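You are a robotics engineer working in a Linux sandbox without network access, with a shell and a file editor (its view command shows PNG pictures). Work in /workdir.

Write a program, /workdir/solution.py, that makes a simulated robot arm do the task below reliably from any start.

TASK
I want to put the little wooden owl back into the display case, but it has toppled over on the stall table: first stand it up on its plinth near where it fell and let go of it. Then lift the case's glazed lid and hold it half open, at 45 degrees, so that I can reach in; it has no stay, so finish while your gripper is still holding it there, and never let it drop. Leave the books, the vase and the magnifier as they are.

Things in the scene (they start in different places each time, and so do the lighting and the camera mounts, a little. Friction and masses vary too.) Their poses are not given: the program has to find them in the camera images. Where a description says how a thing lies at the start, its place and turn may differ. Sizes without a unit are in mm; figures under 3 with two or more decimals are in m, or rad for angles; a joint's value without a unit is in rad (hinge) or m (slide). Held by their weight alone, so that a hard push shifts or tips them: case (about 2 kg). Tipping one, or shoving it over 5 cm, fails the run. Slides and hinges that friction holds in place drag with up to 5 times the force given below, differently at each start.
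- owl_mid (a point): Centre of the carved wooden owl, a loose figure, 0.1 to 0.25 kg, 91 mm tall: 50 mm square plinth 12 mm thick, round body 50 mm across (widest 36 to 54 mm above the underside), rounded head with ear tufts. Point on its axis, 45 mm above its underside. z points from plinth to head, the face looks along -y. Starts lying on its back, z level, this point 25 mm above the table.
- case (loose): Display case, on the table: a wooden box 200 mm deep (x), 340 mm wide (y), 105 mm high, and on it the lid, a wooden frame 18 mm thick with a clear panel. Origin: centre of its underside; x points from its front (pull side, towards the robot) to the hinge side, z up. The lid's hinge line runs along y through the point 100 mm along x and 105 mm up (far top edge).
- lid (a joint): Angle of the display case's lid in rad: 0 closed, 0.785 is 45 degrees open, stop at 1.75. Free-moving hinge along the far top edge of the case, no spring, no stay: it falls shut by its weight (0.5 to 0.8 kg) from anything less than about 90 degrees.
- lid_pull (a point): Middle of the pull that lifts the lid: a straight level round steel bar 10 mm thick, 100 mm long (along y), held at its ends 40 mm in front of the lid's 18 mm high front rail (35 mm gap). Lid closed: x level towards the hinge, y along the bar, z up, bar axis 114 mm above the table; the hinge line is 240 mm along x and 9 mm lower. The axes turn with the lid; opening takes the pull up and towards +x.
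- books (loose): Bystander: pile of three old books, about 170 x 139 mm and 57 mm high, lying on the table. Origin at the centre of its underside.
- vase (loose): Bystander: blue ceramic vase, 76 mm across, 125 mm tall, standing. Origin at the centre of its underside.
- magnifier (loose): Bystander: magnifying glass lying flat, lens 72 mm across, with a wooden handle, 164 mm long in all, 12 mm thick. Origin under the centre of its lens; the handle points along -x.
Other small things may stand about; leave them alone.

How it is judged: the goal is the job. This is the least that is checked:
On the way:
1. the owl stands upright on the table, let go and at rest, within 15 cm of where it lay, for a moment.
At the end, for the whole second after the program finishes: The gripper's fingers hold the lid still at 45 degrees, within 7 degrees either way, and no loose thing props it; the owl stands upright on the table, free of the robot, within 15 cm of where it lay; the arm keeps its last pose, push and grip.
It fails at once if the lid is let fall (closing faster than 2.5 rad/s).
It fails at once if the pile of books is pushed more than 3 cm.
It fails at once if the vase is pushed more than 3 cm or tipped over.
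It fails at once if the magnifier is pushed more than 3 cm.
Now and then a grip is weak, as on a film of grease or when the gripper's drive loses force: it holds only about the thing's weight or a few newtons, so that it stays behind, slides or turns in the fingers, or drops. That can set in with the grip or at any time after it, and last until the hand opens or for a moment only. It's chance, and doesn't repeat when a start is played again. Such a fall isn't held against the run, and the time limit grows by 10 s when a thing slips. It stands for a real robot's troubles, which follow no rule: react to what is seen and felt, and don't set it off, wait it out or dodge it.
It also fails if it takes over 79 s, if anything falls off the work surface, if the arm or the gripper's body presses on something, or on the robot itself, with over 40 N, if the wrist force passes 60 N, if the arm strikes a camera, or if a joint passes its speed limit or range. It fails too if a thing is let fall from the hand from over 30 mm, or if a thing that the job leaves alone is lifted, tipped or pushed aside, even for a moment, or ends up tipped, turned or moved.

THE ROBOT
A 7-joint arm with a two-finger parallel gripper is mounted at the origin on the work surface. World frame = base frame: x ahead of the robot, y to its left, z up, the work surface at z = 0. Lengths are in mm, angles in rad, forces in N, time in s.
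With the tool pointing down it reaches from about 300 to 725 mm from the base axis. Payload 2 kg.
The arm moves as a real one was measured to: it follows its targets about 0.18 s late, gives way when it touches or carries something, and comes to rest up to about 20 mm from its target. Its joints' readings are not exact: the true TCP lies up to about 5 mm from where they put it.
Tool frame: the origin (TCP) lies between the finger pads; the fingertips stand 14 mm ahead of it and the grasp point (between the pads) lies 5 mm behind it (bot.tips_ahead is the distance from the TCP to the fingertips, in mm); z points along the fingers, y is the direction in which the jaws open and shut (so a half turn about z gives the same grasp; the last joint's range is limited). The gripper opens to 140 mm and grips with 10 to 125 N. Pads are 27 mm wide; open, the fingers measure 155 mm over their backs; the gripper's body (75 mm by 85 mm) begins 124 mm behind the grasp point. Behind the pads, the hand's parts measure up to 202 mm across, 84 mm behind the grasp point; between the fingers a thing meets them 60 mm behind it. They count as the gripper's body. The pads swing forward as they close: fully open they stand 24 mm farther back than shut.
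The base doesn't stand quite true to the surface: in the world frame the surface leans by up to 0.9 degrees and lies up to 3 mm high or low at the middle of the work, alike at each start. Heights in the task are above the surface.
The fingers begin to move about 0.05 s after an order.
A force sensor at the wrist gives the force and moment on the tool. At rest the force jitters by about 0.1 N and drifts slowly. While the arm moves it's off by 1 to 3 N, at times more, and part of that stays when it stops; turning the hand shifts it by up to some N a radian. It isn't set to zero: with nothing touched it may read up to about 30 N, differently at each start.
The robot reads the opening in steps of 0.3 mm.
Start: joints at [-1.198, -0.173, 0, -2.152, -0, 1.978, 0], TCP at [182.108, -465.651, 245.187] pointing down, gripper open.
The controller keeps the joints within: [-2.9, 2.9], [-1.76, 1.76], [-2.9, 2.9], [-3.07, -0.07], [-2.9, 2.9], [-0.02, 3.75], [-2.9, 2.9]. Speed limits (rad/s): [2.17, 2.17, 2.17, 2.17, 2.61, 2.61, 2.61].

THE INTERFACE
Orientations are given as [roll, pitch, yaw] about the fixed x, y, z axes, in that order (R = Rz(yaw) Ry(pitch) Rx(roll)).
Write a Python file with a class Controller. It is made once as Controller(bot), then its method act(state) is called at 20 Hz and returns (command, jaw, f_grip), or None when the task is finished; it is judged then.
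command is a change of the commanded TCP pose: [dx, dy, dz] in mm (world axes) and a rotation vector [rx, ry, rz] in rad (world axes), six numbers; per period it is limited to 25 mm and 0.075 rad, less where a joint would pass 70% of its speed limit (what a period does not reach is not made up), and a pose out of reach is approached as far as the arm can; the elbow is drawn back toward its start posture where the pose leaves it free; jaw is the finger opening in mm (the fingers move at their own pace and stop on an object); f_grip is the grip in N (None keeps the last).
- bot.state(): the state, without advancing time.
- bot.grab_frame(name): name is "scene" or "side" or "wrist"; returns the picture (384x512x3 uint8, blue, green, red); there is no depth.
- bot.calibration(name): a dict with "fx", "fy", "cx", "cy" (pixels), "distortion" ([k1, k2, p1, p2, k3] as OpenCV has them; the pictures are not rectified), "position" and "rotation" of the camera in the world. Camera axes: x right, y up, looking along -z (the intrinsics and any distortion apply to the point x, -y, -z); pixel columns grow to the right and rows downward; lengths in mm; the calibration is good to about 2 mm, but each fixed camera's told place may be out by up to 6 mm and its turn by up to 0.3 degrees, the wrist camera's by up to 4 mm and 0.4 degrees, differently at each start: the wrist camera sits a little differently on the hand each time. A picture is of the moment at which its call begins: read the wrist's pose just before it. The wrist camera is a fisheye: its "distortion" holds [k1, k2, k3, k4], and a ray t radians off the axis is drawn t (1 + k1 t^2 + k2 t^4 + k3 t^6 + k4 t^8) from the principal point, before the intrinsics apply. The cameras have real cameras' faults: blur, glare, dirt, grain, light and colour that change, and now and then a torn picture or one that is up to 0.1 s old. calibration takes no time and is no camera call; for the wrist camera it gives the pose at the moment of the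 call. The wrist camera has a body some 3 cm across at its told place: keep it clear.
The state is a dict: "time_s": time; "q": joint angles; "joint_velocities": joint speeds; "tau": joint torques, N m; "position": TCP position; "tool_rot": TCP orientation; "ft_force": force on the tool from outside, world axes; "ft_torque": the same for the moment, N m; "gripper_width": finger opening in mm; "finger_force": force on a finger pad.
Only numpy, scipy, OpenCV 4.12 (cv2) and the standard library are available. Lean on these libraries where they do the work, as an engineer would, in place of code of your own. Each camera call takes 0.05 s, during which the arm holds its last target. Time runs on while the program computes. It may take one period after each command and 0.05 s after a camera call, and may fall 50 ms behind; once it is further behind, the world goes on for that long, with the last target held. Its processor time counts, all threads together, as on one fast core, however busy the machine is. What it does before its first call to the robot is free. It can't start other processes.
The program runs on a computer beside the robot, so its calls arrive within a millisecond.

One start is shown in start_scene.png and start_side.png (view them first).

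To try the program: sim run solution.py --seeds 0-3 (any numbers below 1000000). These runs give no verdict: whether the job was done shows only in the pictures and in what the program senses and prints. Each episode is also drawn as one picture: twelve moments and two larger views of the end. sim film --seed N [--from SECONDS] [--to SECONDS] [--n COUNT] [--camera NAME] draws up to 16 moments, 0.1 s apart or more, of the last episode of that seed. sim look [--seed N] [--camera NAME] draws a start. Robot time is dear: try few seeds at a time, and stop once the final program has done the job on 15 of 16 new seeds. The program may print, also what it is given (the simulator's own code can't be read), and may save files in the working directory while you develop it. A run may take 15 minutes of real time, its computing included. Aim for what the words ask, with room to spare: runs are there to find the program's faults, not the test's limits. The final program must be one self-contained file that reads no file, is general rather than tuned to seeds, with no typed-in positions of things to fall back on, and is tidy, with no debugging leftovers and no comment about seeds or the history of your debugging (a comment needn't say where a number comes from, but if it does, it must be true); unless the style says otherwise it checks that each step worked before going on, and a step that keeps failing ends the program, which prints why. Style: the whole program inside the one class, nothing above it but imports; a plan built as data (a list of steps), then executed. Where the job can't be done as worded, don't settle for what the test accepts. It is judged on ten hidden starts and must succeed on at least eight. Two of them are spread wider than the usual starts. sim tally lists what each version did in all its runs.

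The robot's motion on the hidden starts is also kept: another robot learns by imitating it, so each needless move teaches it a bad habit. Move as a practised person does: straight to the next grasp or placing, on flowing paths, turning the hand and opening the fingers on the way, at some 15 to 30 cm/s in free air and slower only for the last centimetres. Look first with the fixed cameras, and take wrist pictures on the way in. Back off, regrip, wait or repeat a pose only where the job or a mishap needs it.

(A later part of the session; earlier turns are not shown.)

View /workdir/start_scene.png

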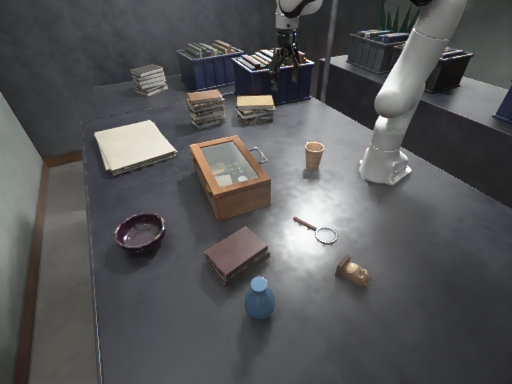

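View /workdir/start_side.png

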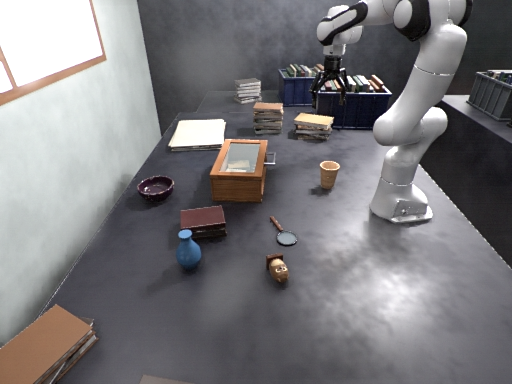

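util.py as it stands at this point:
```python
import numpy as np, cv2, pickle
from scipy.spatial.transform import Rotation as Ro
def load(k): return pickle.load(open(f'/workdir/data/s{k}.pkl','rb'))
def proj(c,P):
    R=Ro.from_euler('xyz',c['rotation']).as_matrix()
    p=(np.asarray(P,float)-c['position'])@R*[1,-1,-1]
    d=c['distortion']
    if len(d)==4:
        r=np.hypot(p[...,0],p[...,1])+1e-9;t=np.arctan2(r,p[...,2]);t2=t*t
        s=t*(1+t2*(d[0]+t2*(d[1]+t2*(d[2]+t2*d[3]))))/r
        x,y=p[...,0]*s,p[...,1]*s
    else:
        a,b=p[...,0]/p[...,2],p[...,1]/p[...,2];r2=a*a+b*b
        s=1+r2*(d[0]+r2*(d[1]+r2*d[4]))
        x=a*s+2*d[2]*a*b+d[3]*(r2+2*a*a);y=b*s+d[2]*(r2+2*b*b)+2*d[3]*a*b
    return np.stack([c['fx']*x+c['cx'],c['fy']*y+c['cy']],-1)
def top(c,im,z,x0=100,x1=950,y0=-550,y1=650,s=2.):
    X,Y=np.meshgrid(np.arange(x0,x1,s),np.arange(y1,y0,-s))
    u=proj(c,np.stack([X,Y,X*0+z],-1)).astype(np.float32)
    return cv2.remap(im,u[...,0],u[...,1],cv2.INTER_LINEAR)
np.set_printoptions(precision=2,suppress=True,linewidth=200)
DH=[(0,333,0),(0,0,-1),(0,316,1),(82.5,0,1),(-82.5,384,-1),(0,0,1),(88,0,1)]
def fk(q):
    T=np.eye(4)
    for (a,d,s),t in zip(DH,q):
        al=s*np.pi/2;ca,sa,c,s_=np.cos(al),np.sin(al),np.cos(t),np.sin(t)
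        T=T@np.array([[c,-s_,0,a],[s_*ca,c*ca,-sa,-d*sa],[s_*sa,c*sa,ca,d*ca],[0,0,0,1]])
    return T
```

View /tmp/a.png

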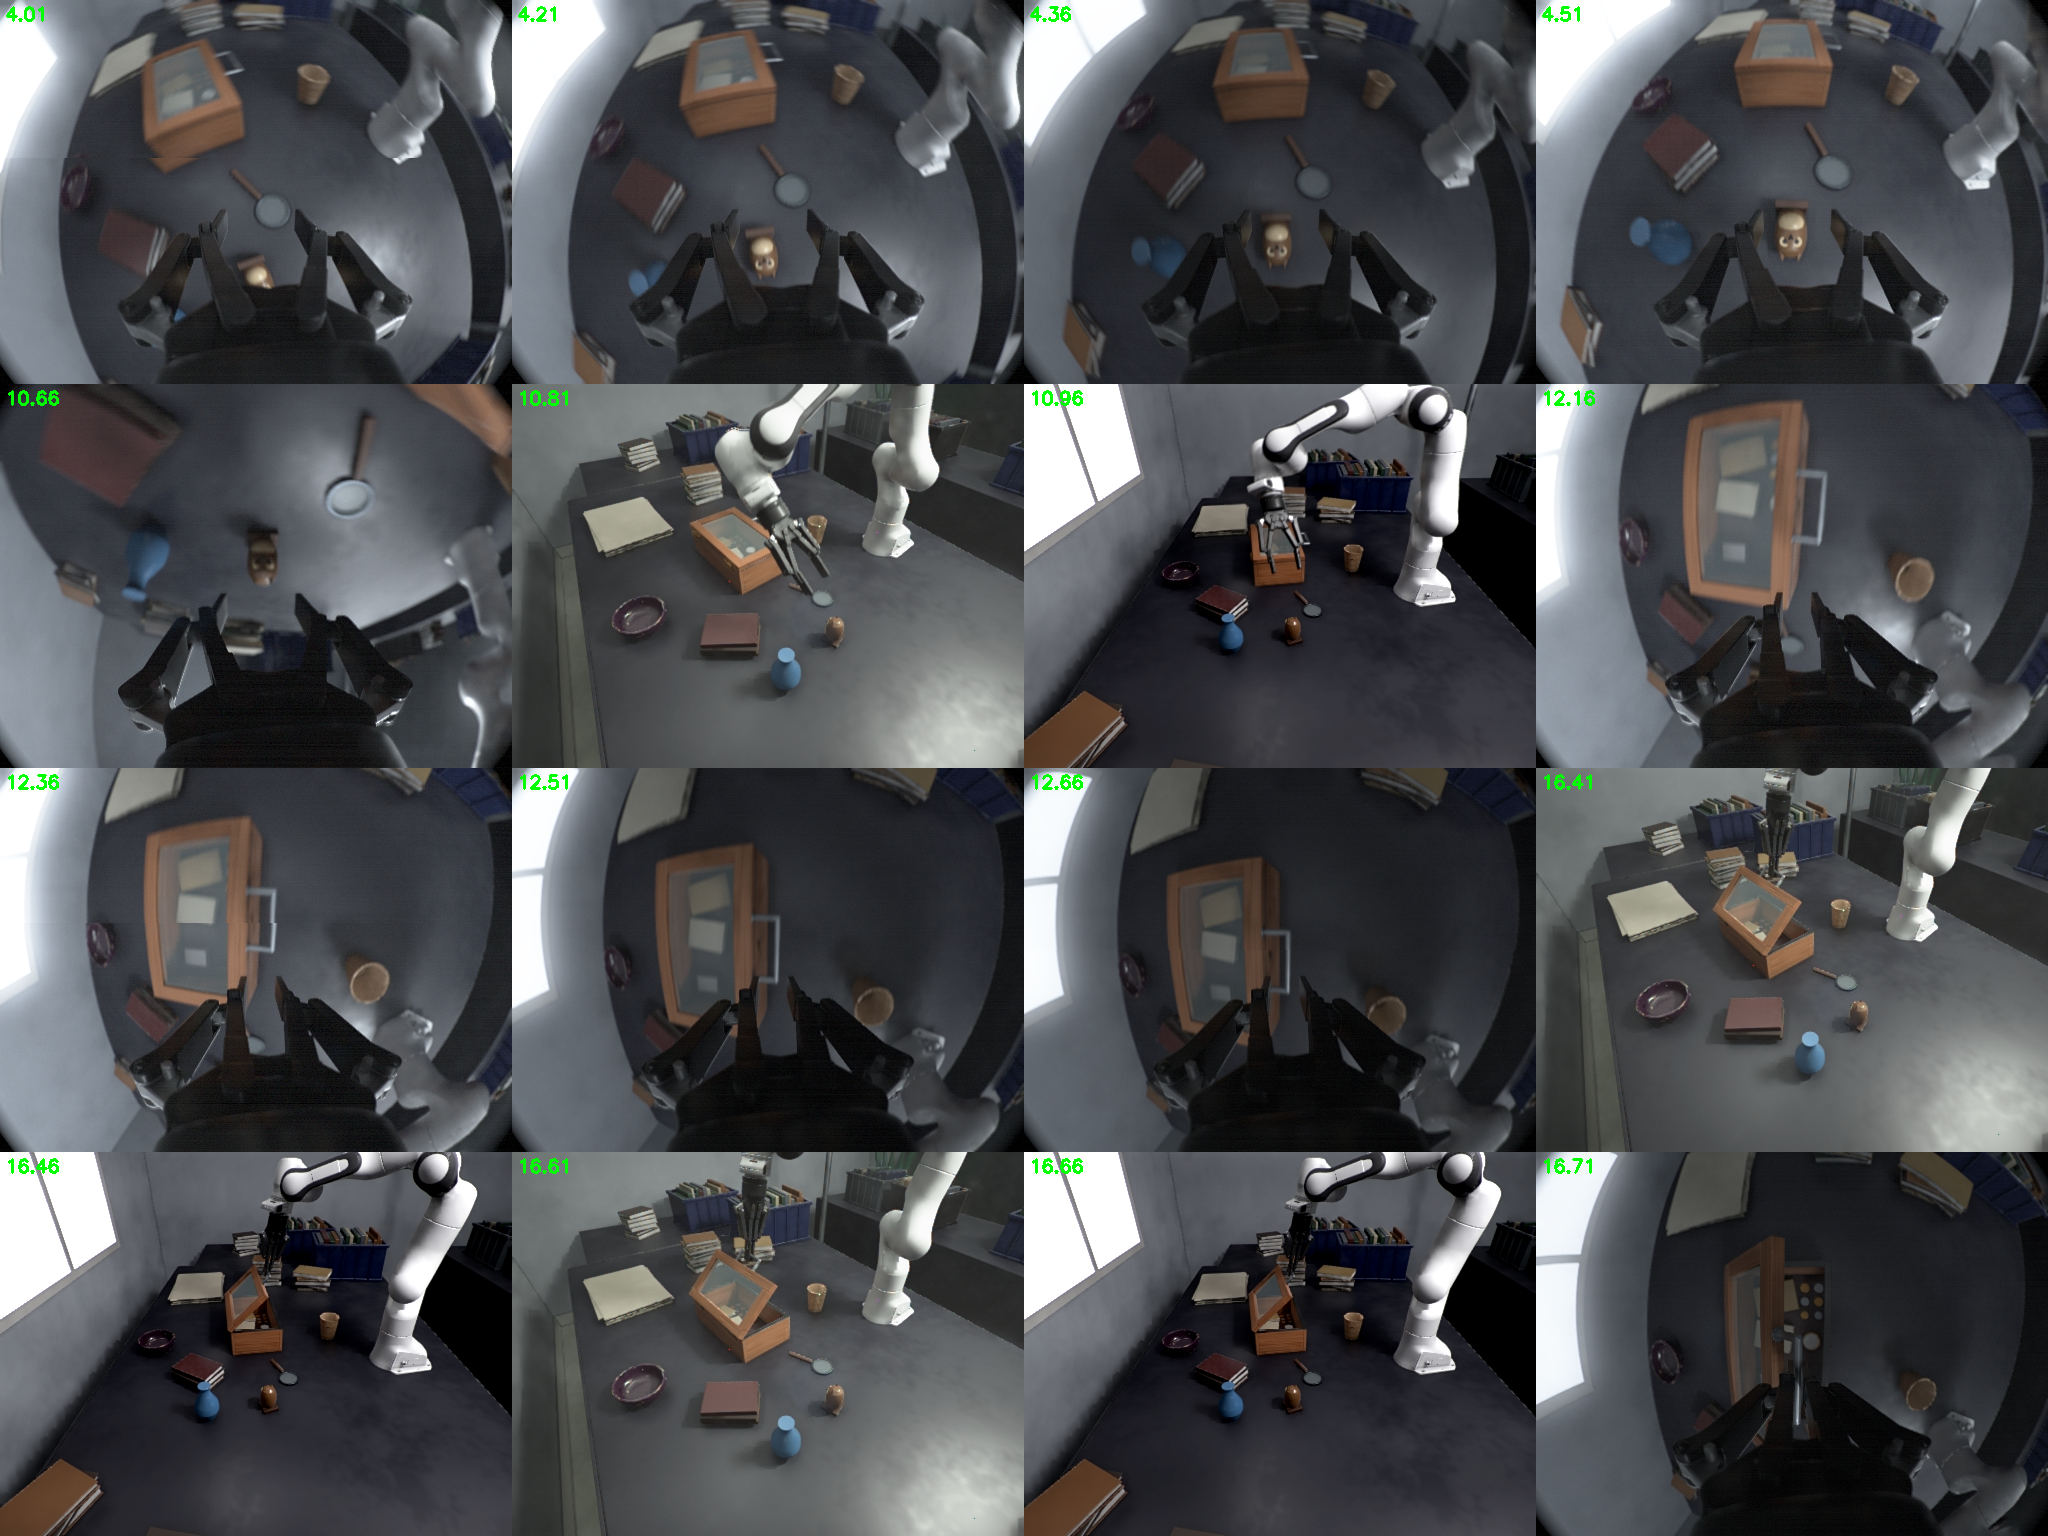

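```bash
cd /workdir; cat > ident.py <<'E'
from util import *
import sys,glob
from scipy.spatial.transform import Slerp
def jac(q):
    T=np.eye(4);ax=[];o=[]
    for (a,d,s),t in zip(DH,q):
        al=s*np.pi/2;ca,sa,c,s_=np.cos(al),np.sin(al),np.cos(t),np.sin(t)
        T=T@np.array([[c,-s_,0,a],[s_*ca,c*ca,-sa,-d*sa],[s_*sa,c*sa,ca,d*ca],[0,0,0,1]]);ax.append(T[:3,2]);o.append(T[:3,3])
    p=T[:3,3]+336.87*T[:3,2];ax=np.array(ax)
    return np.vstack([np.cross(ax,p-np.array(o)).T,ax.T*300])
runs=[]
log,_=pickle.load(open('logs/p2.pkl','rb'));log=[l for l in log if l[0]['time_s']<11.9]
runs.append(([l[0] for l in log],np.array([l[1] for l in log]),Ro.from_quat([l[2] for l in log]),None))
for f in sorted(glob.glob('logs/r*.pkl')):
    L,F,E=pickle.load(open(f,'rb'));L=[l for l in L[:-1] if l[4]!='lift the lid']
    c=np.array([l[1]+l[2] for l in L]);runs.append(([l[0] for l in L],c[:,:3],Ro.from_euler('ZXY',c[:,3:])*Ro.from_euler('x',np.pi),None))
def build(w,lags):
  A=[];Y=[]
  for S,P,R,_ in runs:
    t=np.array([s['time_s'] for s in S]);q=np.array([s['q'] for s in S]);v=np.gradient(q,t,axis=0);a=np.gradient(v,t,axis=0)
    h=np.zeros(7);sl=Slerp(t,R)
    for i in range(1,len(t)):
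        h=np.clip(h+(q[i]-q[i-1])/w,-1,1)
        tt=np.clip(t[i]-lags,t[0],t[-1]);p=np.array([np.interp(tt,t,P[:,k]).mean() for k in range(3)])
        e=np.r_[p-S[i]['position'],300*(sl(tt).mean()*Ro.from_euler('xyz',S[i]['tool_rot']).inv()).as_rotvec()]
        J=jac(q[i]);A.append(np.hstack([J*h,J*v[i],J*a[i],J]));Y.append(e)
  return np.vstack(A),np.concatenate(Y)
np.set_printoptions(precision=4)
for w in (.0005,.002,.005):
  A,Y=build(w,np.array([.18,.21,.26,.35]))
  for cols in (list(range(7)),list(range(14)),list(range(21)),list(range(28))):
    x=np.linalg.lstsq(A[:,cols],Y,rcond=None)[0];print(w,len(cols),Y.reshape(-1,6).std(0).round(1),(Y-A[:,cols]@x).reshape(-1,6).std(0).round(1))
  print(x.reshape(-1,7))
E
python3 ident.py
```

```text
0.0005 7 [6.7 4.8 4.1 4.4 4.8 3.9] [5.1 4.5 4.  3.2 3.8 2.2]
0.0005 14 [6.7 4.8 4.1 4.4 4.8 3.9] [4.3 4.  3.7 3.1 3.7 2. ]
0.0005 21 [6.7 4.8 4.1 4.4 4.8 3.9] [4.2 3.7 3.3 3.  3.6 2.1]
0.0005 28 [6.7 4.8 4.1 4.4 4.8 3.9] [4.2 3.7 3.1 3.  3.5 1.9]
[[ 0.0044  0.0032  0.0016  0.0043  0.0091  0.014   0.0189]
 [-0.0224  0.0258 -0.0114  0.0356 -0.0045 -0.0035 -0.0094]
 [ 0.0049  0.003   0.0015  0.0009 -0.0053 -0.0046 -0.0011]
 [ 0.0029 -0.0115 -0.0046 -0.0068  0.0004  0.0024 -0.    ]]
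0.002 7 [6.7 4.8 4.1 4.4 4.8 3.9] [5.1 4.6 4.1 3.2 3.9 2.2]
0.002 14 [6.7 4.8 4.1 4.4 4.8 3.9] [4.4 4.  3.7 3.2 3.7 2. ]
0.002 21 [6.7 4.8 4.1 4.4 4.8 3.9] [4.3 3.8 3.4 3.1 3.7 2.1]
0.002 28 [6.7 4.8 4.1 4.4 4.8 3.9] [4.3 3.7 3.1 3.1 3.6 1.9]
[[ 0.0041  0.0032  0.0013  0.0042  0.0089  0.0136  0.0189]
 [-0.0215  0.0253 -0.0103  0.0351 -0.0041 -0.0031 -0.0097]
 [ 0.0052  0.0034  0.002   0.0015 -0.0047 -0.0041 -0.0007]
 [ 0.0036 -0.0116 -0.0052 -0.0069  0.0003  0.0025 -0.0001]]
0.005 7 [6.7 4.8 4.1 4.4 4.8 3.9] [4.9 4.5 4.  3.2 3.9 2.2]
0.005 14 [6.7 4.8 4.1 4.4 4.8 3.9] [4.4 4.1 3.7 3.2 3.8 2.1]
0.005 21 [6.7 4.8 4.1 4.4 4.8 3.9] [4.3 3.8 3.4 3.2 3.8 2.1]
0.005 28 [6.7 4.8 4.1 4.4 4.8 3.9] [4.3 3.7 3.2 3.1 3.7 2. ]
[[ 0.0037  0.0049  0.0009  0.0057  0.0087  0.0132  0.0189]
 [-0.02    0.0208 -0.0082  0.0301 -0.0038 -0.0036 -0.0099]
 [ 0.0057  0.0039  0.0024  0.0025 -0.004  -0.0031 -0.    ]
 [ 0.0032 -0.0121 -0.0047 -0.0075  0.0002  0.0025 -0.    ]]
```

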